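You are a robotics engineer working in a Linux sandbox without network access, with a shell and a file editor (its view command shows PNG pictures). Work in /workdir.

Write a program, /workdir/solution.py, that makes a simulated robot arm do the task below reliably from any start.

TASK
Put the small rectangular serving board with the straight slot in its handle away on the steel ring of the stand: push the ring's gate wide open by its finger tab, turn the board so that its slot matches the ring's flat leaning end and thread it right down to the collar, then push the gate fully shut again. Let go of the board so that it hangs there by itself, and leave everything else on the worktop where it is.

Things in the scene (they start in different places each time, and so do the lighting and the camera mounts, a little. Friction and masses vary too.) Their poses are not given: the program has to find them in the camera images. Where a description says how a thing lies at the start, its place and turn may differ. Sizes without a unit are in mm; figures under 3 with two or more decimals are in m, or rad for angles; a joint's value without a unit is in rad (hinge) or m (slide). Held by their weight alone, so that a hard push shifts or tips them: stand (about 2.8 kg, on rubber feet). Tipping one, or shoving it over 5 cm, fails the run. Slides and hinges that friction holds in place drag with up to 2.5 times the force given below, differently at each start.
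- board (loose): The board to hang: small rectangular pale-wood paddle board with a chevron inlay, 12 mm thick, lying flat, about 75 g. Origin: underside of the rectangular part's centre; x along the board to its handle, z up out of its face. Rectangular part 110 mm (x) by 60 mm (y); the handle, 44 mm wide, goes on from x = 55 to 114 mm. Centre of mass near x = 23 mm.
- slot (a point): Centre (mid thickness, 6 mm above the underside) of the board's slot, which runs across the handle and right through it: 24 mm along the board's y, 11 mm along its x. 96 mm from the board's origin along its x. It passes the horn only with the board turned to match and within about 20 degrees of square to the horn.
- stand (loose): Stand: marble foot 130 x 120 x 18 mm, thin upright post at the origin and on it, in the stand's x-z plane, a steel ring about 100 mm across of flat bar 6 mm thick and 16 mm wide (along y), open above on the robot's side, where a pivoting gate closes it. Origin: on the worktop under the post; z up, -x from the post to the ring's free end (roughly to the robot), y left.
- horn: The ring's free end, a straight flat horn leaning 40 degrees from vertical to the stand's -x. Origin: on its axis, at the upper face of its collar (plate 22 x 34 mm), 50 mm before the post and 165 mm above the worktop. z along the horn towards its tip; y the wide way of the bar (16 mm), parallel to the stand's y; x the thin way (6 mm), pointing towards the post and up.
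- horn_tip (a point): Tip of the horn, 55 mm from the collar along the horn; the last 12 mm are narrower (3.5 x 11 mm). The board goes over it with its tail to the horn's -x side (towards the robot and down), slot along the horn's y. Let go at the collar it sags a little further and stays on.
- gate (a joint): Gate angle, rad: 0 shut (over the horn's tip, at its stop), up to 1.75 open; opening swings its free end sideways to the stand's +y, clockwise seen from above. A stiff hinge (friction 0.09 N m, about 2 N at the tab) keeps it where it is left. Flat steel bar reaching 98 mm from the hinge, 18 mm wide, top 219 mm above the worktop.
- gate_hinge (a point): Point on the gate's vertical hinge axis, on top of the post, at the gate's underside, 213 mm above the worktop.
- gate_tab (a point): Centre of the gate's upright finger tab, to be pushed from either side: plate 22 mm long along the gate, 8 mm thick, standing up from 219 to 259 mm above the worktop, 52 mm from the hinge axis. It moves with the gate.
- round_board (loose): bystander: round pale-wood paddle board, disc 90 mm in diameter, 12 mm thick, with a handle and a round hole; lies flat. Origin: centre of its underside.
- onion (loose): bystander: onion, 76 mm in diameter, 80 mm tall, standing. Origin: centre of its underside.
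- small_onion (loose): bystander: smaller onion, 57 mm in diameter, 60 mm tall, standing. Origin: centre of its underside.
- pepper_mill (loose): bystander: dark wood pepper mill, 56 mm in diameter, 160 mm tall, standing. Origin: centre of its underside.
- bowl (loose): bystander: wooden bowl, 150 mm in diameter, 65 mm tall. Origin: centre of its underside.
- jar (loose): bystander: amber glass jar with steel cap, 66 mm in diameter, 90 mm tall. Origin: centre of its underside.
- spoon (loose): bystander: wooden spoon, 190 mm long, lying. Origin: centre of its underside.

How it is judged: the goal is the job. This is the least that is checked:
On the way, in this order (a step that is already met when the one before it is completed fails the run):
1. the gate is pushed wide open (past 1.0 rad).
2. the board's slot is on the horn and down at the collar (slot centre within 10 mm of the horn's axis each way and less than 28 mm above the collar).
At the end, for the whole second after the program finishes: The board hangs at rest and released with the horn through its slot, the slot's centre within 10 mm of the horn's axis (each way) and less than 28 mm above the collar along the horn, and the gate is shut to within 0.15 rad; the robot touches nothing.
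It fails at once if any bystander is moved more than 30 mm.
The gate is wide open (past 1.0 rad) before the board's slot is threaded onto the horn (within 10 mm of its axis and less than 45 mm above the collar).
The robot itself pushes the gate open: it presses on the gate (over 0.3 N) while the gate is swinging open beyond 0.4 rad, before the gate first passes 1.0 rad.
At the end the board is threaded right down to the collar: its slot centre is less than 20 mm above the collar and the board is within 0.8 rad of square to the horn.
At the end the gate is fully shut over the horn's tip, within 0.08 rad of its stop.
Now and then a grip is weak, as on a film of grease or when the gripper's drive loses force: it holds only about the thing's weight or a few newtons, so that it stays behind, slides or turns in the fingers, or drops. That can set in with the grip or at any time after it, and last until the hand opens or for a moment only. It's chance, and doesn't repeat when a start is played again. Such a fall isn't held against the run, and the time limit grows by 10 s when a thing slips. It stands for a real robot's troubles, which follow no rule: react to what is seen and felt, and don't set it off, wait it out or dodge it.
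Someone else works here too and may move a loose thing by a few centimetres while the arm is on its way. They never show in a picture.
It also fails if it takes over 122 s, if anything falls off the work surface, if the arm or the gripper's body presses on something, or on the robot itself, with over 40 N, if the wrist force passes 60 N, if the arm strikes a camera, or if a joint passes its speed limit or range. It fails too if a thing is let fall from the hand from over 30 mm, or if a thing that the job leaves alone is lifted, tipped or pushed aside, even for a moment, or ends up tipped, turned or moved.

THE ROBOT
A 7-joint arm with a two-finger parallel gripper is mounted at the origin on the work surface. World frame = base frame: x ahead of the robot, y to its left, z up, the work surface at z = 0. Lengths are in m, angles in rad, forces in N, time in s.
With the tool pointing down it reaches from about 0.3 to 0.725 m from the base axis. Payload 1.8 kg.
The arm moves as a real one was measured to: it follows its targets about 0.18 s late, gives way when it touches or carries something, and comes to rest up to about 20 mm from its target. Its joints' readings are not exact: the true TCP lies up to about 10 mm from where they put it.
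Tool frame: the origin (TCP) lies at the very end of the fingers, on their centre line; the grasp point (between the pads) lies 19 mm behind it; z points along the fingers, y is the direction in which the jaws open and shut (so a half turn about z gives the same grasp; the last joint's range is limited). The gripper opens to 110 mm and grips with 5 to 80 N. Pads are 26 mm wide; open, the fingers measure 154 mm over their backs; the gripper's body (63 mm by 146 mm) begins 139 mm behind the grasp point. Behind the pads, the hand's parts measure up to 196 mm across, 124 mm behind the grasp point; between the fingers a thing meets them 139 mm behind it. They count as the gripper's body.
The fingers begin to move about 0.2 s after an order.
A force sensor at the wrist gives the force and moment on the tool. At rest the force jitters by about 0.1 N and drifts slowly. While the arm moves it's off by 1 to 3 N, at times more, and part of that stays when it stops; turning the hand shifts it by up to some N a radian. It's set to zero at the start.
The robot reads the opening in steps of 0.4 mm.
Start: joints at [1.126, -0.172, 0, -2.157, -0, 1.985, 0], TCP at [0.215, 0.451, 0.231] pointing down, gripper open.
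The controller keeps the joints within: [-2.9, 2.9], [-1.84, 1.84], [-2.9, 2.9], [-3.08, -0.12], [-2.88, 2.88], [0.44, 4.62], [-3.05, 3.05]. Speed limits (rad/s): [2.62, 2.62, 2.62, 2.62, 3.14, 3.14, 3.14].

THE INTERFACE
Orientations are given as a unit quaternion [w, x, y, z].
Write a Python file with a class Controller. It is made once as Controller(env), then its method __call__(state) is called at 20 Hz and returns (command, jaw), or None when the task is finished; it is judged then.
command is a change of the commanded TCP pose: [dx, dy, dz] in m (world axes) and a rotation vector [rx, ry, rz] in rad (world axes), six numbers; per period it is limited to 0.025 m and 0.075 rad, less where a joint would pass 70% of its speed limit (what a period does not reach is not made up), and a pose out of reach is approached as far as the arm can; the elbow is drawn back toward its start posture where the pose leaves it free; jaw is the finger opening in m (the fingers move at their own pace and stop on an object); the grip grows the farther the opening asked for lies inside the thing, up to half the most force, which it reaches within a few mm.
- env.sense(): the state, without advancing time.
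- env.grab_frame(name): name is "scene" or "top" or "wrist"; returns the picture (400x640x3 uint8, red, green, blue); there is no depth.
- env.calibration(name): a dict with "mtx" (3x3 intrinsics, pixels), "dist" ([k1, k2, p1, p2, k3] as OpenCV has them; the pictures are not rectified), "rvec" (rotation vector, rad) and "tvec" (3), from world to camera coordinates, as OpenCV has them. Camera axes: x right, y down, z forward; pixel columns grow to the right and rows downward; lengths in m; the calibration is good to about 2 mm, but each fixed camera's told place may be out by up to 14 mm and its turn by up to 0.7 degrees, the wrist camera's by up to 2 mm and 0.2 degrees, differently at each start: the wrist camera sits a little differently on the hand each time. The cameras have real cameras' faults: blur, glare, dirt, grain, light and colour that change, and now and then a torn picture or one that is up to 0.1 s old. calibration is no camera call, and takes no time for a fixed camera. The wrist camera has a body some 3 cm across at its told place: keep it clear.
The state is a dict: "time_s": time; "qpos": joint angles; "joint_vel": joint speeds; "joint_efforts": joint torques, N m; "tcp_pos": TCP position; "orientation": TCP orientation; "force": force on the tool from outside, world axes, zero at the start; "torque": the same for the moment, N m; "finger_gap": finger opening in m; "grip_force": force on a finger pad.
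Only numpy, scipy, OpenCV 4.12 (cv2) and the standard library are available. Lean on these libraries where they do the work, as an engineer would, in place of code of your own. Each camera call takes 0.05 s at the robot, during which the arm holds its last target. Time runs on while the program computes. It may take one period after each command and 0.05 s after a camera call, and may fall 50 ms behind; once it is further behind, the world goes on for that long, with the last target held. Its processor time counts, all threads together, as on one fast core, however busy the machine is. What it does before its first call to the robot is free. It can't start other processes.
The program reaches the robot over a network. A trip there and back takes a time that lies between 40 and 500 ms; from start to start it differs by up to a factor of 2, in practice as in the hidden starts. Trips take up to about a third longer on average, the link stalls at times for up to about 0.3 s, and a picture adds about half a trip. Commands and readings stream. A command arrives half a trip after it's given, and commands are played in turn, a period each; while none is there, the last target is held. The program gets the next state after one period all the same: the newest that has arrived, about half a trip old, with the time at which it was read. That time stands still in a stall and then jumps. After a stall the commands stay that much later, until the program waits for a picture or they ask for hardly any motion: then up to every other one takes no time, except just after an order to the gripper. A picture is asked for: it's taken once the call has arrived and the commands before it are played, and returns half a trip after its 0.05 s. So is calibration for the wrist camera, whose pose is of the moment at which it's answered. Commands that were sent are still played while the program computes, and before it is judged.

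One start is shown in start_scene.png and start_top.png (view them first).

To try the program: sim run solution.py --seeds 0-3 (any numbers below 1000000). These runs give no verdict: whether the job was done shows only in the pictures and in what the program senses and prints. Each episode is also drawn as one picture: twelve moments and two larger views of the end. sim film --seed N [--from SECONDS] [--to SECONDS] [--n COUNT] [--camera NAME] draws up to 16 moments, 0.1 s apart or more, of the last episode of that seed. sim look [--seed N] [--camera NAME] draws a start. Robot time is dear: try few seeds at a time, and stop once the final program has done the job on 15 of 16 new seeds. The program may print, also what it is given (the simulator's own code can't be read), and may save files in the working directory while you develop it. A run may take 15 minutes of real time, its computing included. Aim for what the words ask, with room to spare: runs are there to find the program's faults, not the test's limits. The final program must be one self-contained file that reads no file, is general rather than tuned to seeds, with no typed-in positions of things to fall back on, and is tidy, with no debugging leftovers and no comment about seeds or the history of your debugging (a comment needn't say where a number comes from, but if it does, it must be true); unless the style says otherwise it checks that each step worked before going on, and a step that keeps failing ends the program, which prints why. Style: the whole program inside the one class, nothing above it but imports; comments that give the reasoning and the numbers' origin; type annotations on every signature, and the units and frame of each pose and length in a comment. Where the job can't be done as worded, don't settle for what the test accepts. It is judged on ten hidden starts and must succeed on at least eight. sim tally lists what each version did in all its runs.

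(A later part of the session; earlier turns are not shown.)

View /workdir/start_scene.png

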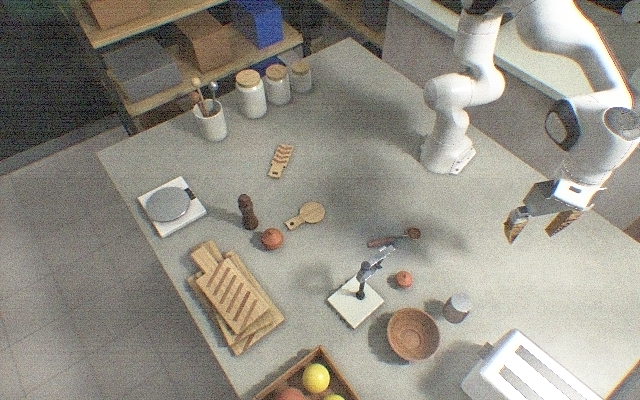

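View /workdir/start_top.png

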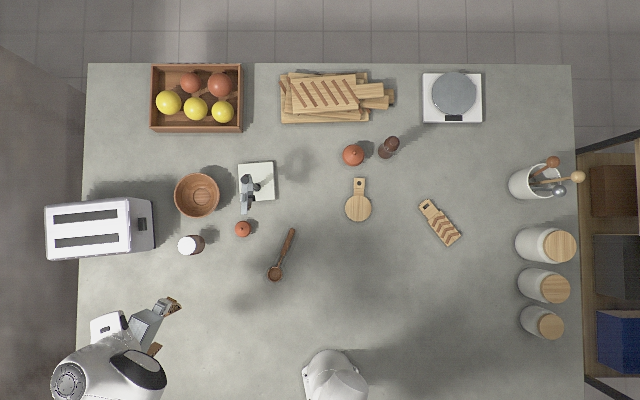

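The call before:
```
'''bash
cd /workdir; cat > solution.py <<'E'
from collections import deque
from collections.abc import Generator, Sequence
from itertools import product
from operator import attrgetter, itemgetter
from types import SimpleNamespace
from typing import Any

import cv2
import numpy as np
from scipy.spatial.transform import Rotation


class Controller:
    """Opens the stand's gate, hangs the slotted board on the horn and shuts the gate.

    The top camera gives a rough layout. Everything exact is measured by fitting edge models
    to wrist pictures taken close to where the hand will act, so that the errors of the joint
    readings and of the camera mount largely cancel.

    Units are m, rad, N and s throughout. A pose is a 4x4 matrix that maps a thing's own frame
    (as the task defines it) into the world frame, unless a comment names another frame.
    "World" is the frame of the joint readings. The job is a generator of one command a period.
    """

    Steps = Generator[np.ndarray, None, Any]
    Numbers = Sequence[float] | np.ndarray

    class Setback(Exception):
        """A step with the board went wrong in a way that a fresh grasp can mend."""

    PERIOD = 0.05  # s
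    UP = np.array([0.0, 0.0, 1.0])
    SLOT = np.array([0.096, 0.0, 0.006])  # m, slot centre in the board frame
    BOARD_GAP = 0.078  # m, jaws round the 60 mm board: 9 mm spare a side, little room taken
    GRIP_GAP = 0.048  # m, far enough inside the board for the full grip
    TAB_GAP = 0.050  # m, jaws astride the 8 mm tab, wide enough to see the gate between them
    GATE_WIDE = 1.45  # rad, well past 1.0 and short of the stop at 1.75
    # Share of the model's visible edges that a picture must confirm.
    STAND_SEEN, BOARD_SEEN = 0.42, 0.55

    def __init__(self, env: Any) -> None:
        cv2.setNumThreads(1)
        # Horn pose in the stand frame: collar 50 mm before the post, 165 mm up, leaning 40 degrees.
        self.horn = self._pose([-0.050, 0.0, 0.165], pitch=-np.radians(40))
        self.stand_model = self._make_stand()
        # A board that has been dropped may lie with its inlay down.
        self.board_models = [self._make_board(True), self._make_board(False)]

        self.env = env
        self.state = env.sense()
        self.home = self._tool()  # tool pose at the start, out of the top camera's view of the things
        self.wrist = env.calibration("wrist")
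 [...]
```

        low = np.vstack([self.clutter, self._stand_points() * [1, 1, 0]])
        # Room in m that the board, the fingers beside it and the hand need at the new place.
        for room, index in product((0.035, 0.02), np.argsort(costs)):
            place = places[index]
            tool = place @ np.linalg.inv(self.held)
            if (self._reachable(tool, 0.1)
                    and self._distance(low, place, [((-0.055, -0.035, -0.1), (0.114, 0.035, 0.1))]) > room
                    and self._clearance(tool, self.BOARD_GAP) > room
                    and self._best_grasp(place, True, 0.02) is not None):
                break
        else:
            raise RuntimeError("there is no free place to lay the board down for a new grasp")
        yield from self._travel(self._shifted(tool, 0.025 * self.UP))
        yield from self._settle(0.004)
        if not (yield from self._feel(-self.UP, 0.045, 0.025, 3.0)):
            raise RuntimeError("the worktop is not felt under the board")
        self.board = self._level(self._tool() @ self.held)
        yield from self._let_go()

    def _let_go(self) -> Steps:
        self.jaw, self.held = self.BOARD_GAP, None
        for period in range(50):
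            if period > self.lag + 6 and self.state["finger_gap"] > self.BOARD_GAP - 0.003:
                break
            yield np.zeros(6)
        else:
            raise RuntimeError("the jaws do not open")
        yield from self._move(self._shifted(self.trail[-1], 0.06 * self.UP), 0.12)
        yield from self._settle(0.01)

    def _thread(self) -> Steps:
        """Brings the slot over the horn and feels its way down to the collar.

        Slot positions are in m in the horn frame. The horn ends at z = 55 mm and steps at 43 mm.
        """
        if not self._on_horn(self._tool() @ self.held):
            # First look from far enough to be safe if the stand has been moved.
            yield from self._travel(self._slot_at([0.012, 0.0, 0.125]))
            yield from self._settle(0.01)
            self._see_stand(0.06)
            yield from self._move(self._slot_at([-0.015, 0.0, 0.080]), 0.12)
            yield from self._settle(0.003)
            self._see_stand(0.015)
        # If the tip is missed, the next try is offset by about half of the slot's play.
        for x, y in ((0, 0), (0.002, 0), (-0.002, 0), (0, 0.003), (0, -0.003), (0.004, 0), (-0.004, 0)):
            if not self._threadable(self.held):
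                raise self.Setback("the board has turned too far in the fingers")
            height = min(self._slot_on_horn(self._tool() @ self.held)[2], 0.068)
            yield from self._move(self._slot_at([x, y, height]), 0.05)
            yield from self._settle(0.0007, 3.0)
            axis = (self.stand @ self.horn)[:3, 2]
            yield from self._feel(-axis, height + 0.002, 0.016, 2.2, 0.002)
            yield from self._wait(0.4)
            self._see_stand(0.006)
            board = self._tool() @ self.held
            if self._on_horn(board) and self._slot_on_horn(board)[2] < 0.012:
                return
            back = 0.008 if self._on_horn(board) else max(0.070 - self._slot_on_horn(board)[2], 0.008)  # m
            yield from self._move(self._shifted(self.trail[-1], back * axis), 0.05)
            yield from self._settle(0.003)
            self._see_stand(0.006)
        raise self.Setback("the slot does not go down the horn")

    def _slot_at(self, position: Numbers, held: np.ndarray | None = None) -> np.ndarray:
        """Tool pose that holds the board square to the horn, slot at the position (m, horn frame)."""
        held = self.held if held is None else held
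        return self.stand @ self.horn @ self._pose(position - self.SLOT) @ np.linalg.inv(held)

    def _slot_on_horn(self, board: np.ndarray) -> np.ndarray:
        """Slot centre of a board at this pose: m, horn frame."""
        return self._apply(np.linalg.inv(self.stand @ self.horn) @ board, self.SLOT)

    def _on_horn(self, board: np.ndarray) -> bool:
        x, y, z = self._slot_on_horn(board)
        return abs(x) < 0.008 and abs(y) < 0.008 and -0.005 < z < 0.045

    def _recover(self) -> Steps:
        """Gets the hand empty and finds the board. Returns whether it hangs at the collar."""
        if self._gripping():
            x, y, z = self._slot_on_horn(self._tool() @ self.held)
            if np.hypot(x, y) < 0.04 and z < 0.08:
                axis = (self.stand @ self.horn)[:3, 2]
                yield from self._feel(axis, 0.08 - z, 0.04, 8.0, 0.002)
            try:
                yield from self._put_down()
                return False
            except self.Setback as reason:
                print(f"Setback while laying the board down: {reason}.")
        yield from self._let_go()
        if self._hangs(self._wrist_view()):
            return True
        if self._on_horn(self.board):
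            return False
        # Look round from above with the wrist camera, then clear the view of the top camera.
        x, y, _ = self.trail[-1][:3, 3]
        bearing, radius = np.arctan2(y, x), np.clip(np.hypot(x, y) - 0.08, 0.33, 0.55)
        overview = self._pose([radius * np.cos(bearing), radius * np.sin(bearing), 0.28], bearing + np.pi, np.pi)
        for pose, look in ((overview, self._wrist_view), (self.home, self._top_view), (self.home, self._top_view)):
            yield from self._travel(pose)
            yield from self._settle(0.02)
            board = self._spot_board(look())
            if board is not None:
                self.board = board
                return False
        raise RuntimeError("the board is lost from sight")

    # ------------------------------------------------------------------ planning

    def _grasp(self, lean: float, x: float, flip: bool = False) -> np.ndarray:
        """Tool pose in the board frame: jaws across the board, TCP at x (m).

        The hand leans towards the handle, and the lower corner of the 26 mm pads is level with
        the underside. The camera is on the handle's side, where it sees the slot, unless flipped.
        """
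        return (self._pose([x, 0.0, 0.013 * abs(np.sin(lean))], pitch=lean) @ self._pose(yaw=np.pi, pitch=np.pi)
                @ self._pose(yaw=np.pi * flip))

    def _choose_grasp(self) -> tuple[np.ndarray, bool]:
        """A grasp (tool pose, board frame) for threading or, failing that, for moving the board."""
        for serves, room in ((True, 0.015), (False, 0.004)):
            grasp = self._best_grasp(self.board, serves, room)
            if grasp is not None:
                return grasp, serves
        raise RuntimeError("the board lies where the hand cannot get at it")

    def _best_grasp(self, board: np.ndarray, for_threading: bool, room: float) -> np.ndarray | None:
        """The roomiest grasp that keeps the hand at least `room` (m) from tall things.

        With an upright grasp the hand would lean back 40 degrees at the horn, which folds the arm
        too far when the stand is near; a leaning grasp takes up part of that angle. Grasps near
        the centre of mass are preferred, as the board does not turn in them by its own weight.
        """
        leans = (0.17, 0.26, 0.35, 0.44, 0.52, 0.61) if for_threading else (0.0, -0.2, 0.2, -0.4, 0.4)
        best, best_merit = None, -np.inf
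        for lean, x, flip in product(leans, (0.018, 0.032, 0.003, -0.015), (False,) if for_threading else (False, True)):
            grasp = self._grasp(lean, x, flip)
            tool = board @ grasp
            if not (self._reachable(tool) and self._reachable(self._shifted(tool, 0.19 * self.UP))):
                continue
            if for_threading and not self._threadable(np.linalg.inv(grasp), 0.015):
                continue
            clear = min(self._clearance(self._shifted(tool, z * self.UP), self.BOARD_GAP) for z in (0.0, 0.06))
            tips = self._distance(self.clutter, tool, self._hand_boxes(self.BOARD_GAP)[:2])
            merit = (min(clear, 0.04) + 2 * min(tips, 0.01) - 0.25 * abs(x - 0.018)
                     - 0.015 * abs(lean - 0.35 * for_threading))
            if clear > room and merit > best_merit:
                best, best_merit = grasp, merit
        return best

    def _threadable(self, held: np.ndarray, margin: float = 0.0) -> bool:
        """Whether the arm can thread a board that has this pose in the tool frame."""
        poses = [self._slot_at(position, held) for position in ([0.0, 0.0, 0.0], [-0.015, 0.0, 0.080])]
        # A hand that leant forward would bring its camera down on the hinge.
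        upright = poses[0][:3, 2] @ self.stand[:3, 0] > -0.2
        return upright and all(self._reachable(pose, margin) for pose in poses)

    def _wrist_place(self, tool: np.ndarray) -> tuple[float, float]:
        """Distance (m) from shoulder to wrist, and the hand's heading relative to the arm (rad).

        Franka geometry: shoulder 333 mm up, wrist 348 mm behind the TCP and 88 mm inwards.
        """
        flange = self._apply(tool, [0.0, 0.0, -0.348])
        bearing = np.arctan2(flange[1], flange[0])
        outward = np.cross(tool[:3, 2], [-np.sin(bearing), np.cos(bearing), 0.0])
        wrist = flange - 0.088 * outward / np.linalg.norm(outward)
        heading = (self._yaw(tool) - bearing + np.pi) % (2 * np.pi) - np.pi
        return float(np.linalg.norm(wrist - 0.333 * self.UP)), heading

    def _reachable(self, tool: np.ndarray, margin: float = 0.0) -> bool:
        """The elbow spans 0.198 to 0.719 m and the last joint 3.05 rad; both are kept off their ends."""
        span, heading = self._wrist_place(tool)
        return 0.225 + min(margin, 0.015) < span < 0.695 and abs(heading) < 2.88 - margin and tool[2, 2] < -0.6

    def _hand_boxes(self, gap: float) -> list[tuple[Numbers, Numbers]]:
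        """Low and high corners (m, tool frame) of boxes round the hand, the fingertips first."""
        boxes = []
        # The fingers thicken from the tips to their carriers: (z from, z to, thickness).
        for z0, z1, thick in ((-0.02, 0.0, 0.008), (-0.07, -0.02, 0.023), (-0.16, -0.07, 0.043)):
            boxes += [((-0.014, gap / 2, z0), (0.014, gap / 2 + thick, z1)),
                      ((-0.014, -gap / 2 - thick, z0), (0.014, -gap / 2, z1))]
        camera = self.mount[:3, 3]
        return boxes + [((-0.032, -0.073, -0.25), (0.032, 0.073, -0.158)), (camera - 0.018, camera + 0.018),
                        ((-0.06, -0.06, -0.40), (0.09, 0.06, -0.25))]

    def _distance(self, points: np.ndarray, frame: np.ndarray, boxes: list[tuple[Numbers, Numbers]]) -> float:
        """Least distance (m) from world points to boxes given in a frame at the pose `frame`."""
        local = self._apply(np.linalg.inv(frame), points)[:, None]
        low, high = np.array(boxes).transpose(1, 0, 2)
        return float(np.linalg.norm(local - np.clip(local, low, high), axis=2).min(initial=1.0))

    def _stand_points(self) -> np.ndarray:
        """World points (m) on the stand's edges."""
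        return self._place(self.stand_model, np.arange(0, len(self.stand_model.edges), 5), self.stand, self.gate)[:, :3]

    def _clearance(self, tool: np.ndarray, gap: float, held: np.ndarray | None = None) -> float:
        """Distance (m) of the hand, and of a held board, from the mill and the stand's upper part."""
        stand = self._stand_points()
        points = np.vstack([self.tall, stand[stand[:, 2] > 0.05]])
        clear = self._distance(points, tool, self._hand_boxes(gap))
        if held is not None:
            clear = min(clear, self._distance(points, tool @ held, [((-0.055, -0.03, 0.0), (0.114, 0.03, 0.012))]))
        return clear

    def _travel(self, goal: np.ndarray) -> Steps:
        """Moves to a tool pose by the lowest route that clears the tall things."""
        start = self.trail[-1]
        routes = []
        near = np.linalg.norm(self._difference(goal, start) * [1, 1, 0, 0.1, 0.1, 0.1]) < 0.035
        # Heights in m: above the onions and the jar, above the mill, above the tab.
        for height in (0.0,) * bool(near) + (0.125, 0.205, 0.30):
            lifted = [self._shifted(pose, max(height - pose[2, 3], 0.0) * self.UP) for pose in (start, goal)]
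            if near and height == 0.0:
                lifted[1] = self._shifted(goal, min(max(start[2, 3] - goal[2, 3], 0.0), 0.1) * self.UP)
            for pose in lifted:
                # High up the arm reaches less far, so the corner is drawn in.
                pose[:2, 3] *= 1 - 1.3 * max(self._wrist_place(pose)[0] - 0.695, 0.0) / np.hypot(*pose[:2, 3])
            corners = [start, *lifted, goal]
            clear = min(self._clearance(pose, self.jaw + 0.012, self.held) for a, b in zip(corners, corners[1:])
                        for pose in self._between(a, b, np.linspace(0, 1, 9 if a is lifted[0] else 3)))
            routes.append((min(clear, 0.04) - 0.02 * height, corners[1:]))
            if clear > 0.04:
                break
        for corner in max(routes, key=itemgetter(0))[1]:
            yield from self._move(corner, 0.2 if self.held is not None else 0.28)

    # ------------------------------------------------------------------ motion

    def _step(self, pose: np.ndarray, trim: bool = True) -> np.ndarray:
        """The command for the next wanted tool pose.

        Joint friction leaves the arm millimetres short of its target. In slow motion that error,
        taken against the pose wanted one lag ago, is integrated into the command; with a board in
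        the hand it is taken at the slot. The gains (1/s) are about half the stability limit
        for 0.4 s of delay.
        """
        if self.held is not None and self.state["finger_gap"] < 0.053:
            self.held = None
            raise self.Setback("the board has slipped out of the fingers")
        command = self._difference(pose, self.trail[-1])
        self.trail.append(pose)
        recent = np.array([wanted[:3, 3] for wanted in self.trail])[-self.lag - 4:]
        if trim and np.linalg.norm(np.diff(recent, axis=0), axis=1).max() < 0.06 * self.PERIOD:
            focus = np.eye(4) if self.held is None else self.held @ self._pose(self.SLOT)
            error = self._difference(self.trail[-1 - self.lag] @ focus, self._tool() @ focus)
            gain = 0.9 / (self.lag * self.PERIOD) * np.repeat([1.0, 0.4], 3)
            command += np.clip(error, *np.outer([-1, 1], np.repeat([0.012, 0.1], 3))) * gain * self.PERIOD
        return command

    def _move(self, goal: np.ndarray, speed: float = 0.15) -> Steps:
        """Straight move to a tool pose at the given mean speed (m/s), turning at most 0.85 rad/s on average."""
        start = self.trail[-1]
        distance = np.linalg.norm(goal[:3, 3] - start[:3, 3])
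        turn = np.hypot(self._turn(start, goal), np.arccos(np.clip(goal[:3, 2] @ start[:3, 2], -1, 1)))
        if distance > 1e-5 or turn > 1e-4:
            duration = max(distance / speed, turn / 0.85, 1.9 * np.sqrt(distance), 0.15)  # s
            for pose in self._between(start, goal, self._ease(round(duration / self.PERIOD))):
                yield self._step(pose)

    def _settle(self, tolerance: float, timeout: float = 1.8) -> Steps:
        """Holds the wanted pose until the arm rests within the tolerance (m) of it, or the time is up."""
        focus = np.eye(4) if self.held is None else self.held @ self._pose(self.SLOT)
        errors = []  # m, world
        while len(errors) * self.PERIOD < timeout:
            errors.append(self._difference(self.trail[-1] @ focus, self._tool() @ focus)[:3])
            if (len(errors) > self.lag and np.linalg.norm(errors[-1]) < tolerance
                    and np.linalg.norm(errors[-1] - errors[-3]) < min(tolerance / 2, 0.001)):
                break
            yield self._step(self.trail[-1], np.linalg.norm(errors[-1]) > tolerance / 2)
        yield from self._wait(0.2)

    def _wait(self, duration: float) -> Steps:
        for _ in range(round(duration / self.PERIOD)):
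            yield self._step(self.trail[-1], False)

    def _feel(self, direction: np.ndarray, distance: float, speed: float, limit: float, give: float = 0.0) -> Steps:
        """Creeps along a world direction until it meets `limit` N of resistance; returns whether it did.

        give: m/s per N with which the hand yields to sideways force. The commands sent during
        the lag are taken back at a touch, so that the hand is left resting lightly.
        """
        rest = np.mean(self.forces, axis=0)
        count = round(distance / speed / self.PERIOD)
        sent = []  # m along the direction, per period
        for period in range(count + self.lag + 2):
            force = np.mean(list(self.forces)[-2:], axis=0) - rest
            if -force @ direction > limit:
                touched = self._shifted(self.trail[-1], (self._tool()[:3, 3] - self.trail[-1][:3, 3]) @ direction * direction)
                command = self._step(touched, False)
                self.trail.extend([touched] * len(self.trail))
                yield np.r_[-direction * min(sum(sent[-self.lag - 3:]), 0.024), 0.0, 0.0, 0.0] + 0 * command
                yield from self._wait(self.lag * self.PERIOD)
                return True
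            sideways = force - (force @ direction) * direction
            # The first 0.7 N may be sensor drift.
            sideways *= max(1 - 0.7 / (np.linalg.norm(sideways) + 1e-9), 0.0)
            advance = direction * distance / count * (period < count)
            command = self._step(self._shifted(self.trail[-1], advance + give * sideways * self.PERIOD))
            sent.append(command[:3] @ direction)
            yield command
        return False

    def _turn(self, start: np.ndarray, goal: np.ndarray) -> float:
        """Turn about the vertical (rad) between tool poses, the way round that the last joint can go."""
        headings = [self._wrist_place(pose)[1] for pose in (start, goal)]
        bearings = [self._yaw(pose) - heading for pose, heading in zip((start, goal), headings)]
        return headings[1] - headings[0] + (bearings[1] - bearings[0] + np.pi) % (2 * np.pi) - np.pi

    def _between(self, start: np.ndarray, goal: np.ndarray, shares: np.ndarray) -> np.ndarray:
        """Tool poses at the given shares of the straight way from start to goal."""
        turn = self._turn(start, goal) * self.UP
        first, last = Rotation.from_matrix([start[:3, :3], goal[:3, :3]])
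        tilt = (Rotation.from_rotvec(-turn) * last * first.inv()).as_rotvec()
        poses = start + shares[:, None, None] * (goal - start)
        poses[:, :3, :3] = (Rotation.from_rotvec(np.outer(shares, turn)) * Rotation.from_rotvec(np.outer(shares, tilt))
                            * first).as_matrix()
        return poses

    @staticmethod
    def _ease(count: int) -> np.ndarray:
        return 0.5 - 0.5 * np.cos(np.pi * np.arange(1, count + 1) / count)

    # ------------------------------------------------------------------ looking

    def _see_stand(self, reach: float) -> None:
        """Updates the stand, the gate and a held board; the stand may be `reach` (m) from where it was."""
        for attempt in range(4):
            view = self._wrist_view() if self.held is None else self._see_held_board()
            if self.held is not None or self._on_horn(self.board):
                self._hide_board(view, self.board)
            turn = 0.3 if reach > 0.03 or attempt else 0.0
            model = self.stand_model
            fit = self._search(view, model, self._level(self.stand, True), None, 0.07 if attempt else reach, turn,
                               (0.01, 0.008, 0.015, 0.05, 0.1))
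            if fit.score > self.STAND_SEEN and fit.gate_score > 0.25:
                self.stand, self.gate = fit.pose, fit.gate
                return
        raise RuntimeError("the wrist camera does not show the stand and its gate")

    def _see_lying_board(self) -> SimpleNamespace:
        """Updates the pose of the board on the worktop, and returns the view."""
        for attempt in range(2):
            view = self._wrist_view()
            guess = self._spot_board(view, self.board[:2, 3], 0.25) if attempt else self.board
            for model in self.board_models * (guess is not None):
                fit = self._search(view, model, self._level(guess), 0.0, 0.06, 0.24, (0.01, 0.008, 0.05, 0.1, 1.0))
                if fit.score > self.BOARD_SEEN:
                    # A slight tilt is only the error of the fit; a larger one is a board resting on something.
                    centre = self._pose(model.pivot)
                    flat = self._level(fit.pose @ centre, True) @ np.linalg.inv(centre)
                    self.board = flat if fit.pose[2, 2] > np.cos(0.07) else fit.pose
                    return view
        raise self.Setback("the board is not where it was")

    def _see_held_board(self) -> SimpleNamespace:
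        """Updates the board's pose in the hand, and returns the view."""
        spread = (0.005, 0.005, 0.04, 0.05, 1.0)
        for _ in range(2):
            view = self._wrist_view()
            tool = self._tool()
            # A slipping board turns about the line between the pads.
            for pitches, model in product(([0.0], np.arange(-6, 7) * 0.15), self.board_models):
                fit = max((self._search(view, model, tool @ self._pose(pitch=pitch) @ self.held, 0.0, 0.021, 0.0, spread)
                           for pitch in pitches), key=attrgetter("score"))
                if fit.score > self.BOARD_SEEN:
                    self.board, self.held = fit.pose, np.linalg.inv(tool) @ fit.pose
                    return view
        raise self.Setback("the board is not seen in the fingers")

    def _hangs(self, view: SimpleNamespace) -> bool:
        """Looks for the board on the horn, updating its pose; returns whether it is down at the collar."""
        for model in self.board_models:
            # Let go, the board sags by up to some 0.4 rad, until the slot jams on the bar.
            guesses = [self.stand @ self.horn @ self._pose([0.0, 0.0, z], pitch=-sag) @ self._pose(-self.SLOT)
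                       for z, sag in product((0.01, 0.025, 0.04), (0.15, 0.3, 0.45))]
            fit = max((self._search(view, model, guess, 0.0, 0.012, 0.0, (0.005, 0.005, 0.08, 0.08, 1.0))
                       for guess in guesses), key=attrgetter("score"))
            if fit.score > 0.8 * self.BOARD_SEEN and self._on_horn(fit.pose):
                self.board = fit.pose
                return self._slot_on_horn(fit.pose)[2] < 0.018
        self.board = self._level(self.board)
        return False

    def _update_obstacles(self, view: SimpleNamespace, shift: np.ndarray) -> None:
        """Refreshes the things round the board from a wrist view.

        shift (m, world) is how far the board was from where it was expected. A small one is the
        top camera's error, which holds for the mill beside it too.
        """
        if np.hypot(*shift[:2]) < 0.025:
            self.tall = self.tall + shift * [1, 1, 0]
        centre = self.board[:2, 3]
        far = np.abs(self.clutter[:, :2] - centre).max(1) > 0.14
        self.clutter = np.vstack([self.clutter[far], self._spot_clutter(view, centre, 0.14)])

    def _spot_board(self, view: SimpleNamespace, centre: Numbers = (0.45, 0.0), half: float = 0.52) -> np.ndarray | None:
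        """Pose of the board lying anywhere in the given square (m, world), if it is seen."""
        for model in self.board_models:
            fit = self._spot(view, model, np.arange(60) * np.pi / 30, centre, half)
            if fit.score > self.BOARD_SEEN:
                return fit.pose
        return None

    def _spot_mill(self, view: SimpleNamespace) -> np.ndarray:
        """World points (m) on upright cylinders of the mill's size at the dark reddish spots near the board."""
        points, colour, _ = self._plan_view(view, self.board[:2, 3], 0.32, 0.08)
        dark = np.clip(-colour[..., 0] / 0.35, 0, 1) * np.clip((colour[..., 0] - colour[..., 1]) / 0.15, 0, 1)
        dark = cv2.GaussianBlur(dark * self._off_board(points), (0, 0), 4.5)
        # Only the worktop on the board's side of the stand and within the arm's reach matters.
        dark *= (np.linalg.norm(points[..., :2], axis=2) < 0.82) & ((points[..., 1] - self.stand[1, 3]) * (self.board[1, 3] - self.stand[1, 3]) > 0)
        spots = points[(dark == cv2.dilate(dark, np.ones((21, 21)))) & (dark > max(0.6 * dark.max(), 0.15))]
        cylinder = [[0.028 * np.cos(turn), 0.028 * np.sin(turn), z]
                    for turn, z in product(np.arange(10) * np.pi / 5, np.arange(-3, 5) * 0.02)]
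        return (spots[:, None] + cylinder).reshape(-1, 3)

    def _spot_clutter(self, view: SimpleNamespace, centre: Numbers, half: float) -> np.ndarray:
        """World points (m) on things other than the board: wood and onions are warmer in colour than the worktop."""
        points, colour, free = self._plan_view(view, centre, half, 0.012)
        warm = np.uint8((cv2.blur(colour[..., 0] - colour[..., 2], (3, 3)) > 0.2) & free & self._off_board(points))
        warm = cv2.morphologyEx(warm, cv2.MORPH_OPEN, np.ones((3, 3)))
        return points[::2, ::2][warm[::2, ::2] > 0]

    def _off_board(self, points: np.ndarray) -> np.ndarray:
        """Which world points lie more than 6 mm outside the rectangle round the board."""
        local = self._apply(np.linalg.inv(self.board), points)
        return (np.abs(local[..., 0] - 0.0295) > 0.0905) | (np.abs(local[..., 1]) > 0.036)

    # ------------------------------------------------------------------ pictures

    def _top_view(self) -> SimpleNamespace:
        calibration = self.env.calibration("top")
        return self._make_view(self.env.grab_frame("top"), calibration, self._camera_pose(calibration))

    def _wrist_view(self) -> SimpleNamespace:
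        """A wrist picture with the hand masked out. The arm must be at rest."""
        image = self.env.grab_frame("wrist")
        self.state = self.env.sense()
        tool, gap = self._tool(), self.state["finger_gap"]
        view = self._make_view(image, self.wrist, tool @ self.mount)
        # Outlines in m, tool frame, a few mm larger than the fingers and the body.
        for side in (1, -1):
            outline = ((-0.003, 0.003), (0.007, 0.003), (-0.003, -0.16), (0.05, -0.11), (0.05, -0.16))
            self._hide(view, self._apply(tool, [[x, side * (gap / 2 + y), z] for x in (-0.016, 0.016) for y, z in outline]))
        self._hide(view, self._apply(tool, list(product((-0.1, 0.035), (-0.2, 0.2), [-0.155]))))
        return view

    @staticmethod
    def _make_view(image: np.ndarray, calibration: dict, camera: np.ndarray) -> SimpleNamespace:
        """A picture made ready for fitting; camera is the camera's pose.

        matrix projects world points to pixels, free marks the usable pixels, and weak is the
        relative contrast per pixel that grain alone gives.
        """
        mtx = np.asarray(calibration["mtx"], float)
        if np.any(calibration["dist"]):
            image = cv2.undistort(image, mtx, np.asarray(calibration["dist"], float))
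        rgb = cv2.GaussianBlur(np.float32(image), (0, 0), 0.6) + 10
        log = np.log(rgb)
        grain = np.median(np.linalg.norm(log[1:300:4, ::4] - log[:299:4, ::4], axis=2))
        return SimpleNamespace(rgb=rgb, log=log, eye=camera[:3, 3], matrix=mtx @ np.linalg.inv(camera)[:3],
                               weak=max(0.03, float(grain)), maps=None,
                               free=np.pad(np.ones(np.subtract(image.shape[:2], 8), np.uint8), 4))

    def _hide(self, view: SimpleNamespace, points: np.ndarray) -> None:
        """Masks out the convex hull of world points (m)."""
        cv2.fillConvexPoly(view.free, cv2.convexHull(np.int32(np.round(self._project(view, points)))), 0)
        view.maps = None

    def _hide_board(self, view: SimpleNamespace, board: np.ndarray) -> None:
        for xs, y in (((-0.058, 0.058), 0.033), ((0.05, 0.117), 0.025)):  # m, board frame, 3 mm oversize
            self._hide(view, self._apply(board, list(product(xs, (-y, y), (0.0, 0.012)))))

    @staticmethod
    def _project(view: SimpleNamespace, points: np.ndarray) -> np.ndarray:
        rays = points @ view.matrix[:, :3].T + view.matrix[:, 3]
        return rays[..., :2] / np.maximum(rays[..., 2:], 0.01)

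    @staticmethod
    def _sample(image: np.ndarray, pixels: np.ndarray, method: int = cv2.INTER_LINEAR) -> np.ndarray:
        return cv2.remap(image, np.float32(pixels), None, method, borderMode=cv2.BORDER_REPLICATE)

    def _plan_view(self, view: SimpleNamespace, centre: Numbers, half: float,
                   z: float) -> tuple[np.ndarray, np.ndarray, np.ndarray]:
        """A square (m, world) of the plane at height z, in 3.5 mm cells, the top camera's pixel size.

        Returns the cells' world points, their log colour relative to the worktop, and which are in view.
        """
        steps = np.arange(-round(half / 0.0035), round(half / 0.0035) + 1) * 0.0035
        points = np.stack(np.meshgrid(centre[0] + steps, centre[1] + steps, [z]), -1)[:, :, 0]
        pixels = self._project(view, points)
        colour, free = self._sample(view.log, pixels), self._sample(view.free, pixels, cv2.INTER_NEAREST) > 0
        return points, colour - np.median(colour[free] if free.any() else colour[0], axis=0), free

    # ------------------------------------------------------------------ model fitting

    def _spot(self, view: SimpleNamespace, model: SimpleNamespace, yaws: np.ndarray,
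              centre: Numbers = (0.45, 0.0), half: float = 0.52) -> SimpleNamespace:
        """Finds a thing on the worktop by correlating its pale top face's edges with the picture's gradient.

        The default square (m, world) covers the arm's reach.
        """
        face = model.edges[model.edges[:, 12:15].any(1) & (model.edges[:, 8] > 0.9)]
        points, colour, free = self._plan_view(view, centre, half, face[0, 2])
        cell = points[0, 1, 0] - points[0, 0, 0]  # m
        level = colour @ np.float32(model.tint)
        gradient = np.stack([cv2.Sobel(level, -1, k, 1 - k, scale=0.125) for k in (1, 0)])
        gradient *= free / (np.linalg.norm(gradient, axis=0) + view.weak)
        best, best_yaw = np.zeros(free.shape), np.zeros(free.shape)
        for yaw in yaws:
            edges = self._moved(face, self._pose(yaw=yaw))
            normal = np.cross(edges[:, 3:6], self.UP)
            normal *= np.sign(np.sum(normal * edges[:, 12:15], 1))[:, None]
            kernel = np.zeros((71, 71, 2), np.float32)
            columns, rows = (np.round(edges[:, :2] / cell).astype(int) + 35).T
            np.add.at(kernel, (rows, columns), normal[:, :2])
            score = sum(cv2.filter2D(gradient[k], -1, kernel[..., k], borderType=cv2.BORDER_CONSTANT) for k in (0, 1))
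            best_yaw[score > best], best = yaw, np.maximum(best, score)
        best *= (np.linalg.norm(points[..., :2], axis=2) < 0.8) & (best == cv2.dilate(best, np.ones((7, 7))))
        peaks = zip(*np.unravel_index(np.argsort(-best, None)[:3], best.shape))
        return max((self._search(view, model, self._pose(points[peak] * [1, 1, 0], best_yaw[peak]), 0.05, 0.006, 0.06,
                                 (0.01, 0.003, 0.003, 0.1, 0.1)) for peak in peaks), key=attrgetter("score"))

    def _search(self, view: SimpleNamespace, model: SimpleNamespace, guess: np.ndarray, gate: float | None,
                reach: float, turn: float, spread: Numbers) -> SimpleNamespace:
        """Tries a grid of poses within `reach` (m) and `turn` (rad) in the guess's x-y plane, and fits the best.

        With gate None the gate's angle is searched for as well.
        """
        shifts = np.arange(-round(reach / 0.003), round(reach / 0.003) + 1) * 0.003
        grid = np.stack(np.meshgrid(shifts, shifts, [0.0]), -1).reshape(-1, 3) @ guess[:3, :3].T
        angle = self.gate if gate is None else gate
        found = []
        for yaw in np.arange(-round(turn / 0.06), round(turn / 0.06) + 1) * 0.06:
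            poses = np.tile(guess @ self._pose(model.pivot, yaw) @ self._pose(-model.pivot), (len(grid), 1, 1))
            poses[:, :3, 3] += grid
            support = self._support(view, model, poses, angle)
            found.append((support.max(), poses[support.argmax()]))
        fits = []
        for _, pose in sorted(found, key=itemgetter(0), reverse=True)[:2]:
            if gate is None:
                angles = np.arange(-0.04, 1.8, 0.04)
                angle = angles[np.argmax([self._support(view, model, pose[None], a, True)[0] for a in angles])]
            fits.append(self._fit(view, model, pose, angle, spread))
        return max(fits, key=attrgetter("score"))

    def _support(self, view: SimpleNamespace, model: SimpleNamespace, poses: np.ndarray, gate: float,
                 only_gate: bool = False) -> np.ndarray:
        """How well the picture's edges agree in place and direction with the model at each of some like poses."""
        if view.maps is None:
            dx, dy = (cv2.Sobel(view.log, -1, k, 1 - k, scale=0.125) for k in (1, 0))
            xx, yy, xy = (cv2.transform(image, np.ones((1, 3))) for image in (dx * dx, dy * dy, dx * dy))
            maps = []
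            for angle in np.arange(8) * np.pi / 8:
                c, s = float(np.cos(angle)), float(np.sin(angle))
                across = c * c * xx + 2 * c * s * xy + s * s * yy
                edge = across / (across + 6 * (xx + yy - across) + (2 * view.weak) ** 2)
                # Blurring bridges the grid; taking off the local mean discounts busy patches.
                maps.append((cv2.GaussianBlur(edge, (0, 0), 1.3) - 0.7 * cv2.blur(edge, (15, 15))) * view.free)
            view.maps = np.stack(maps)
        middle = poses[len(poses) // 2]
        index = np.flatnonzero(model.on_gate & (model.edges[:, 8] > 0.9)) if only_gate else self._visible(view, model, middle, gate)
        if len(index) == 0:
            return np.zeros(len(poses))
        edges = self._place(model, index[::max(1, len(index) // 130)], np.eye(4), gate)
        across = self._directions(view, self._moved(edges, middle))[2]
        layer = np.int32(np.round(np.arctan2(across[:, 1], across[:, 0]) * 8 / np.pi)) % 8
        rays = np.float32(view.matrix @ poses).transpose(1, 0, 2) @ np.float32(np.c_[edges[:, :3], np.ones(len(edges))].T)
        rows, columns = view.free.shape
        u, v = (np.int32(np.clip(rays[k] / np.maximum(rays[2], 0.01) + 0.5, 0, size - 1)) for k, size in ((0, columns), (1, rows)))
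        return view.maps.ravel()[(layer * rows + v) * columns + u].mean(1)

    def _fit(self, view: SimpleNamespace, model: SimpleNamespace, pose: np.ndarray, gate: float,
             spread: Numbers) -> SimpleNamespace:
        """Pulls the model's edges onto the picture's by reweighted Gauss-Newton steps with a narrowing search.

        spread: how far the start may be out in world x and y (m), z (m), tilt, yaw and gate angle (rad).
        The scores are the shares of the edges in view, of the whole and of the gate, that are confirmed.
        """
        prior = np.diag(np.asarray(spread)[[0, 0, 1, 2, 2, 3, 4]] ** -2.0)
        total = np.zeros(7)
        for stage, width in enumerate((3.0, 2.0, 1.5, 1.0, 0.7, 0.7)):  # pixels
            if stage % 3 == 0:
                index = self._visible(view, model, pose, gate)
                if len(index) < 30:
                    return SimpleNamespace(pose=pose, gate=gate, score=0.0, gate_score=0.0)
            edges, on_gate = self._place(model, index, pose, gate), model.on_gate[index]
            pixel, _, across = self._directions(view, edges)
            free = self._sample(view.free, pixel[None], cv2.INTER_NEAREST)[0] > 0
            miss, strength = self._find_edges(view, edges, model.tint, width)
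            strength = strength * free
            # Pixels across each edge per m of shift, per rad of turn about the pivot, and per rad of the gate.
            pivot = self._apply(pose, model.pivot)
            depth = edges[:, :3] @ view.matrix[2, :3] + view.matrix[2, 3]
            pull = (across @ view.matrix[:2, :3] - np.sum(across * pixel, 1)[:, None] * view.matrix[2, :3]) / depth[:, None]
            twist = np.cross(edges[:, :3] - pivot, pull)
            jacobian = np.c_[pull, twist, -(twist @ pose[:3, 2]) * on_gate]
            step = np.zeros(7)
            for _ in range(4):
                weight = 0.5 * strength / (1 + ((miss - jacobian @ step) / width) ** 2) ** 2
                step = np.linalg.solve(jacobian.T @ (weight[:, None] * jacobian) + prior,
                                       jacobian.T @ (weight * miss) - prior @ total)
            total += step
            change = np.eye(4)
            change[:3, :3] = cv2.Rodrigues(step[3:6])[0]
            change[:3, 3] = pivot + step[:3] - change[:3, :3] @ pivot
            pose, gate = change @ pose, gate + step[6]
        match = strength * np.exp(-0.5 * ((miss - jacobian @ step) / 0.6) ** 2)
        return SimpleNamespace(pose=pose, gate=gate, score=match.sum() / max(free.sum(), 0.4 * len(free)),
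                               gate_score=match[on_gate].sum() / max(free[on_gate].sum(), 20))

    def _find_edges(self, view: SimpleNamespace, edges: np.ndarray, tint: np.ndarray,
                    width: float) -> tuple[np.ndarray, np.ndarray]:
        """Offset (pixels) and strength (0 to 1) of the likeliest picture edge across each model edge point."""
        pixel, along, across = self._directions(view, edges)
        reach = np.ceil(2 * width + 1.5)
        offsets = np.arange(-reach, reach + 0.1, 0.5)
        line = pixel[:, None] + offsets[:, None] * across[:, None]
        profile = sum(self._sample(view.rgb, line + k * along[:, None]) for k in (-1, 0, 1))
        change = (profile[:, 2:] - profile[:, :-2]) / profile.mean(1, keepdims=True)
        # Where the paler side is known, edges of the other sign (shadows, halos) are ignored.
        paler = self._project(view, edges[:, :3] + 1e-4 * edges[:, 12:15]) - pixel
        signed = np.maximum(np.sign(np.sum(paler * across, 1))[:, None] * (change @ tint), 0)
        slope = np.where(edges[:, 12:15].any(1)[:, None], signed, np.linalg.norm(change, axis=2))
        left, middle, right = slope[:, :-2], slope[:, 1:-1], slope[:, 2:]
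        peak = (middle >= left) & (middle > right)
        where = peak * (offsets[2:-2] + 0.25 * (right - left) / np.maximum(2 * middle - left - right, 1e-6))
        strength = peak * middle ** 2 / (middle ** 2 + (2 * view.weak) ** 2)
        best = np.arange(len(edges)), np.argmax(strength * np.exp(-0.5 * (where / width) ** 2), 1)
        return where[best], strength[best]

    def _directions(self, view: SimpleNamespace, edges: np.ndarray) -> tuple[np.ndarray, np.ndarray, np.ndarray]:
        """Pixel of each world edge point, and the unit directions along and across its edge in the picture."""
        pixel = self._project(view, edges[:, :3])
        along = self._project(view, edges[:, :3] + 1e-4 * edges[:, 3:6]) - pixel
        along /= np.linalg.norm(along, axis=1, keepdims=True) + 1e-12
        return pixel, along, along[:, ::-1] * [1, -1]

    def _visible(self, view: SimpleNamespace, model: SimpleNamespace, pose: np.ndarray, gate: float) -> np.ndarray:
        """Indices of the edge points that face the camera and are not behind the model's own solids."""
        edges = self._place(model, np.arange(len(model.edges)), np.eye(4), gate)
        sight = self._apply(np.linalg.inv(pose), view.eye) - edges[:, :3]
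        sight /= np.linalg.norm(sight, axis=1, keepdims=True)
        end_on, front1, front2 = (np.sum(sight * edges[:, k:k + 3], 1) for k in (3, 6, 9))
        index = np.flatnonzero((np.maximum(front1, front2) > 0.1) & (np.abs(end_on) < 0.93))
        swing = self._pose(yaw=-gate)
        for frame, low, high, on_gate in model.solids:
            inverse = np.linalg.inv(swing @ frame if on_gate else frame)
            start, ray = self._apply(inverse, edges[index, :3]), sight[index] @ inverse[:3, :3].T + 1e-12
            # The boxes are shrunk by 0.3 mm so that they do not hide their own edges.
            a, b = (low + 0.0003 - start) / ray, (high - 0.0003 - start) / ray
            index = index[np.maximum(a, b).min(1) < np.maximum(np.minimum(a, b).max(1), 0)]
        return index

    def _place(self, model: SimpleNamespace, index: np.ndarray, pose: np.ndarray, gate: float) -> np.ndarray:
        """The chosen edge points of a model at a pose and gate angle."""
        edges = model.edges[index]
        return self._moved(np.where(model.on_gate[index, None], self._moved(edges, self._pose(yaw=-gate)), edges), pose)

    # ------------------------------------------------------------------ models
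    # An edge point is a row of five vectors in the thing's frame: position (m), direction, the normals
    # of the two faces that meet there, and the way to the paler side (zero if that is not known).
    # Solids are boxes that hide edges: (pose in the thing's frame, low corner, high corner, on the gate).

    def _make_stand(self) -> SimpleNamespace:
        """Stand model; m, stand frame (collar and horn: horn frame).

        Sizes are the task's. The foot's 20 mm offset and bevel, the hub, the post and the course
        of the ring were measured in wrist pictures.
        """
        same, box = np.eye(4), self._rectangle
        parts = [(box(-0.0442, 0.0842, 0.0592), 0.002, 0.018, same, False),  # foot
                 (box(-0.011, 0.011, 0.017), -0.003, 0.0, self.horn, False),  # collar
                 (box(-0.003, 0.003, 0.008), 0.0, 0.043, self.horn, False),  # horn
                 (box(-0.00175, 0.00175, 0.0055), 0.043, 0.055, self.horn, False),  # its tip
                 (box(-0.098, -0.011, 0.009), 0.213, 0.219, same, True),  # gate
                 (box(-0.063, -0.041, 0.004), 0.219, 0.259, same, True)]  # tab
        edges = [self._moved(self._prism(outline, z0, z1, k == 0), frame) for k, (outline, z0, z1, frame, _) in enumerate(parts)]
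        on_gate = np.concatenate([np.full(len(rows), part[4]) for rows, part in zip(edges, parts)])
        turns = np.arange(24) * np.pi / 12
        hub = self._prism(0.0125 * np.c_[np.cos(turns), np.sin(turns)], 0.213, 0.2225, False)
        hub = hub[hub[:, 8] > 0.9]  # only its upper rim is a sharp edge
        parts += [(box(-0.011, 0.011, 0.011), 0.203, 0.2225, same, False), (box(-0.007, 0.007, 0.007), 0.018, 0.135, same, False)]
        ring = np.array([(-47, 160), (-45, 147), (-31, 137), (-13, 135), (6, 137), (21, 149), (24, 170), (17, 190), (4, 203)]) / 1000
        for (x, z), (dx, dz) in zip(ring, np.diff(ring, axis=0)):
            parts.append((box(-0.004, 0.004, 0.009), 0.0, np.hypot(dx, dz), self._pose([x, 0.0, z], pitch=np.arctan2(dx, dz)), False))
        return SimpleNamespace(
            edges=np.vstack([*edges, hub]), on_gate=np.r_[on_gate, np.zeros(len(hub), bool)],
            solids=[(frame, np.r_[outline.min(0), z0], np.r_[outline.max(0), z1], gate) for outline, z0, z1, frame, gate in parts],
            pivot=np.array([0.0, 0.0, 0.2]), tint=np.full(3, 0.58))

    def _make_board(self, inlay: bool) -> SimpleNamespace:
        """Board model; m, board frame.

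        Sizes are the task's. The chevrons and the step at the handle's end were measured in wrist
        pictures. The tint weighs red, green and blue so that wood stands out even on a bright worktop.
        """
        half = np.array([[-55, -30], [55, -30], [55, -22], [110.5, -22], [110.5, -16], [114, -16]]) / 1000
        edges = [self._prism(np.vstack([half, half[::-1] * [1, -1]]), 0.0, 0.012, True),
                 self._prism(self._rectangle(0.0905, 0.1015, 0.012)[::-1], 0.0, 0.012, True)]
        for stripe, side, flank in product(range(4 * inlay), (1, -1), (1, -1)):
            x = -0.0318 + 0.0243 * stripe + 0.0062 * flank
            edges.append(self._edge(np.array([x, 0.003 * side, 0.012]), np.array([x - 0.0097, 0.024 * side, 0.012]),
                                    self.UP, self.UP, np.array([flank, 0.0, 0.0])))
        blocks = np.array([(-55, 55, -30, 30), (50, 90.5, -22, 22), (101.5, 110.5, -22, 22), (101.5, 114, -16, 16),
                           (50, 110.5, 12, 22), (50, 110.5, -22, -12)]) / 1000
        return SimpleNamespace(
            edges=np.vstack(edges), on_gate=np.zeros(sum(map(len, edges)), bool),
            solids=[(np.eye(4), np.array([x0, y0, 0.0]), np.array([x1, y1, 0.012]), False) for x0, x1, y0, y1 in blocks],
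            pivot=np.array([0.03, 0.0, 0.006]), tint=np.array([1.0, 1.0, -0.8]))

    def _prism(self, outline: np.ndarray, z0: float, z1: float, pale: bool) -> np.ndarray:
        """Edge points of an anticlockwise outline (m) drawn out from z0 to z1; pale: paler than what is round it."""
        low, high = (np.c_[outline, np.full(len(outline), z)] for z in (z0, z1))
        sides = np.cross(np.roll(low, -1, 0) - low, self.UP)
        sides /= np.linalg.norm(sides, axis=1, keepdims=True)
        rows = []
        for k, side in enumerate(np.roll(sides, 1, 0)):
            rows += [self._edge(high[k - 1], high[k], self.UP, side, -side * pale),
                     self._edge(low[k - 1], low[k], -self.UP, side, -side * pale)]
            if not pale:
                rows.append(self._edge(low[k], high[k], side, sides[k], np.zeros(3)))
        return np.vstack(rows)

    @staticmethod
    def _edge(a: np.ndarray, b: np.ndarray, face1: np.ndarray, face2: np.ndarray, paler: np.ndarray) -> np.ndarray:
        """Edge points about 3 mm apart from a to b (m)."""
        length = np.linalg.norm(b - a)
        count = max(1, round(length / 0.003))
        points = a + np.outer((np.arange(count) + 0.5) / count, b - a)
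        return np.c_[points, np.tile(np.r_[(b - a) / length, face1, face2, paler], (count, 1))]

    @staticmethod
    def _rectangle(x0: float, x1: float, half_y: float) -> np.ndarray:
        return np.array([[x0, -half_y], [x1, -half_y], [x1, half_y], [x0, half_y]])

    @staticmethod
    def _moved(edges: np.ndarray, pose: np.ndarray) -> np.ndarray:
        moved = (edges.reshape(-1, 3) @ pose[:3, :3].T).reshape(-1, 15)
        moved[:, :3] += pose[:3, 3]
        return moved

    # ------------------------------------------------------------------ poses

    def _tool(self) -> np.ndarray:
        """The tool pose as last read."""
        pose = np.eye(4)
        pose[:3, :3] = Rotation.from_quat(self.state["orientation"], scalar_first=True).as_matrix()
        pose[:3, 3] = self.state["tcp_pos"]
        return pose

    @staticmethod
    def _camera_pose(calibration: dict) -> np.ndarray:
        inverse = np.eye(4)
        inverse[:3, :3] = cv2.Rodrigues(np.asarray(calibration["rvec"], float))[0]
        inverse[:3, 3] = np.ravel(calibration["tvec"])
        return np.linalg.inv(inverse)

    @staticmethod
    def _pose(position: Numbers = (0.0, 0.0, 0.0), yaw: float = 0.0, pitch: float = 0.0) -> np.ndarray:
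        """Pose at a position (m), turned about z and then about its own y. Yaw and pitch pi point a tool down."""
        pose = np.eye(4)
        pose[:3, :3] = Rotation.from_euler("ZY", [yaw, pitch]).as_matrix()
        pose[:3, 3] = position
        return pose

    def _level(self, pose: np.ndarray, keep_height: bool = False) -> np.ndarray:
        """The pose without its tilt, set on the worktop unless its height is kept."""
        return self._pose(pose[:3, 3] * [1, 1, keep_height], self._yaw(pose))

    @staticmethod
    def _yaw(pose: np.ndarray) -> float:
        return float(np.arctan2(pose[1, 0], pose[0, 0]))

    @staticmethod
    def _shifted(pose: np.ndarray, shift: np.ndarray) -> np.ndarray:
        """The pose moved by a shift in m along the world axes."""
        shifted = pose.copy()
        shifted[:3, 3] += shift
        return shifted

    @staticmethod
    def _apply(pose: np.ndarray, points: Any) -> np.ndarray:
        return np.asarray(points) @ pose[:3, :3].T + pose[:3, 3]

    @staticmethod
    def _difference(goal: np.ndarray, start: np.ndarray) -> np.ndarray:
        """Shift (m) and rotation vector (rad) from start to goal, world axes."""
        return np.r_[goal[:3, 3] - start[:3, 3], Rotation.from_matrix(goal[:3, :3] @ start[:3, :3].T).as_rotvec()]
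E
cat > devtail.py <<'E'


import pickle, time, os, traceback
_Base=Controller
class Controller(_Base):
    def __init__(s, env):
        np.set_printoptions(precision=4,suppress=True,linewidth=220)
        s.rec=[]; s.log=[]; s.lastfit=[]
        super().__init__(env); print('lag',s.lag)
    def P(s,*a): print(f"{s.state['time_s']:.1f}",*a)
    def __call__(s,st):
        try: r=super().__call__(st)
        except Exception: print(traceback.format_exc()); r=None
        s.log.append((st,s.trail[-1],None if r is None else r[0],s.jaw))
        if r is None or (st['time_s']>118 and not hasattr(s,'dumped')):
            s.dumped=1
            name=f"{s.tag}"; pickle.dump((s.log,s.rec,s.wrist,s.mount),open(f'/workdir/d/r_{name}.pkl','wb')); print('saved',name,'maxq7',max(abs(l[0]['qpos'][6]) for l in s.log).round(2),'q4',min(l[0]['qpos'][3] for l in s.log).round(2),max(l[0]['qpos'][3] for l in s.log).round(2))
        return r
    def _make_view(s,image,cal,cam):
        v=_Base._make_view(image,cal,cam); v.rec=dict(im=image,cal=cal,cam=cam,st=s.state,fits=[],held=s.held,stand=s.stand,gate=s.gate,board=s.board); s.rec.append(v.rec); return v
    def _survey(s):
        s.tag=f"{time.time()%100000:.1f}"; super()._survey(); s.tag=f"{s.stand[0,3]*1000:.0f}_{s.board[0,3]*1000:.0f}"
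        s.P('survey stand',s.stand[:2,3],round(s._yaw(s.stand),2),round(s.gate,2),'board',s.board[:2,3],round(s._yaw(s.board),2),'mills',s.tall.reshape(-1,80,3).mean(1)[:,:2].ravel())
    def _search(s,v,m,*a):
        f=super()._search(v,m,*a); k='S' if m is s.stand_model else 'B' if m is s.board_models[0] else 'P'
        v.rec['fits'].append((k,f,v.free.copy() if k=='S' else None,a)); s.lastfit.append((k,f)); return f
    def sc(s):
        o=' '.join(f"{k}{max(f.score for kk,f in s.lastfit if kk==k):.2f}x{sum(kk==k for kk,f in s.lastfit)}" for k in 'SBP' if any(kk==k for kk,f in s.lastfit)); s.lastfit=[]; return o
    def eul(s,T): return Rotation.from_matrix(T[:3,:3]).as_euler('ZYX').round(3)
    def _see_stand(s,r):
        s.lastfit=[]
        try: super()._see_stand(r)
        finally: s.P('stand',s.sc(),'tip',(s._apply(s.stand@s.horn,[0,0,.055])*1000).round(1),s.eul(s.stand),'gate',round(s.gate,3),*(('slot',(s._slot_on_horn(s.board)*1000).round(1),'inhand',(s._apply(s.held,s.SLOT)*1000).round(1),s.eul(s.held)) if s.held is not None else ()))
    def _see_lying_board(s):
        s.lastfit=[]
        try: return super()._see_lying_board()
        finally: s.P('lying',s.sc(),(s.board[:3,3]*1000).round(1),s.eul(s.board))
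    def _hangs(s,v):
        s.lastfit=[]; r=super()._hangs(v); s.P('hangs',r,s.sc(),(s._slot_on_horn(s.board)*1000).round(1),s.eul(np.linalg.inv(s.stand@s.horn)@s.board)); return r
    def _choose_grasp(s):
        g,k=super()._choose_grasp(); s.P('grasp',k,'x',g[0,3],'lean',round(np.arcsin(-g[0,2]),2),'flip',g[0,0]<0,'clear',round(s._clearance(s.board@g,s.BOARD_GAP),3),'tips',round(s._distance(s.clutter,s.board@g,s._hand_boxes(s.BOARD_GAP)[:2]),3),np.round(s._wrist_place(s.board@g),2)); return g,k
    def _feel(s,d,*a):
        n=len(s.log); t=s.state['time_s']; e=s._difference(s.trail[-1],s._tool())
        r=yield from super()._feel(d,*a); F=np.array([l[0]['force'] for l in s.log[n:]]); F-=F[0]
        s.P('feel',r,f'from {t:.1f} err0',(e[:3]*1000).round(1),'tcp',(s._tool()[:3,3]*1000).round(1),'Fmax',np.linalg.norm(F,axis=1).max().round(1),'Fend',F[-1].round(1)); return r
    def _pick_up(s):
        r=yield from super()._pick_up(); s.P('picked',r,s.sc(),'gap',round(s.state['finger_gap'],4),'grip',round(s.state['grip_force'],1),(s._apply(s.held,s.SLOT)*1000).round(1),s.eul(s.held)); return r
    def _put_down(s):
        yield from super()._put_down(); s.P('put down',s.board[:3,3],s._yaw(s.board))
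E
cat > go.sh <<'E'
cat solution.py devtail.py > dev.py; sim run dev.py --seeds $1
E
sh go.sh 1
```

```text
seed 1: ran (41.21 s, 1.06 s of it while the program computed)
  peaks (forces smoothed over 0.04 s; joint_speed as a share of its limit): {'wrist_N': 9.74, 'joint_speed': 0.44}
  printed:
    lag 6
    0.1 survey stand [0.5371 0.2854] 0.28 0.08 board [ 0.556  -0.2176] -2.21 mills [ 0.682  -0.1651  0.6645 -0.0601  0.8045 -0.0006]
    4.0 stand S0.85x1 tip [472.9 238.5 205.5] [ 0.27  -0.014 -0.014] gate 0.088
    7.0 feel False from 5.7 err0 [ 0.4 -1.  -0.4] tcp [492.9 250.9 220.3] Fmax 1.1 Fend [ 0.6 -0.1 -0. ]
    14.1 stand S0.79x1 tip [474.3 239.1 205.1] [ 0.271 -0.014 -0.012] gate 0.115
    18.8 stand S0.84x2 tip [487.1 208.9 205.6] [ 0.455 -0.009 -0.014] gate -0.01
    26.6 stand S0.80x1 tip [489.5 209.6 205.8] [ 0.451 -0.01  -0.015] gate 0.008
    34.7 stand S0.84x1 tip [497.6 195.2 205.7] [ 0.546 -0.009 -0.014] gate 0.015
    39.7 stand S0.85x2 tip [520.8 161.8 206.2] [ 0.787 -0.002 -0.017] gate -0.013
    Stopped: the gate stays at -0.01 rad and does not go to 1.45 rad.
    saved 537_556 maxq7 1.81 q4 -2.16 -1.79
seed 1 drawn, picture: /workdir/pics/film_3_1.png
1 run
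```

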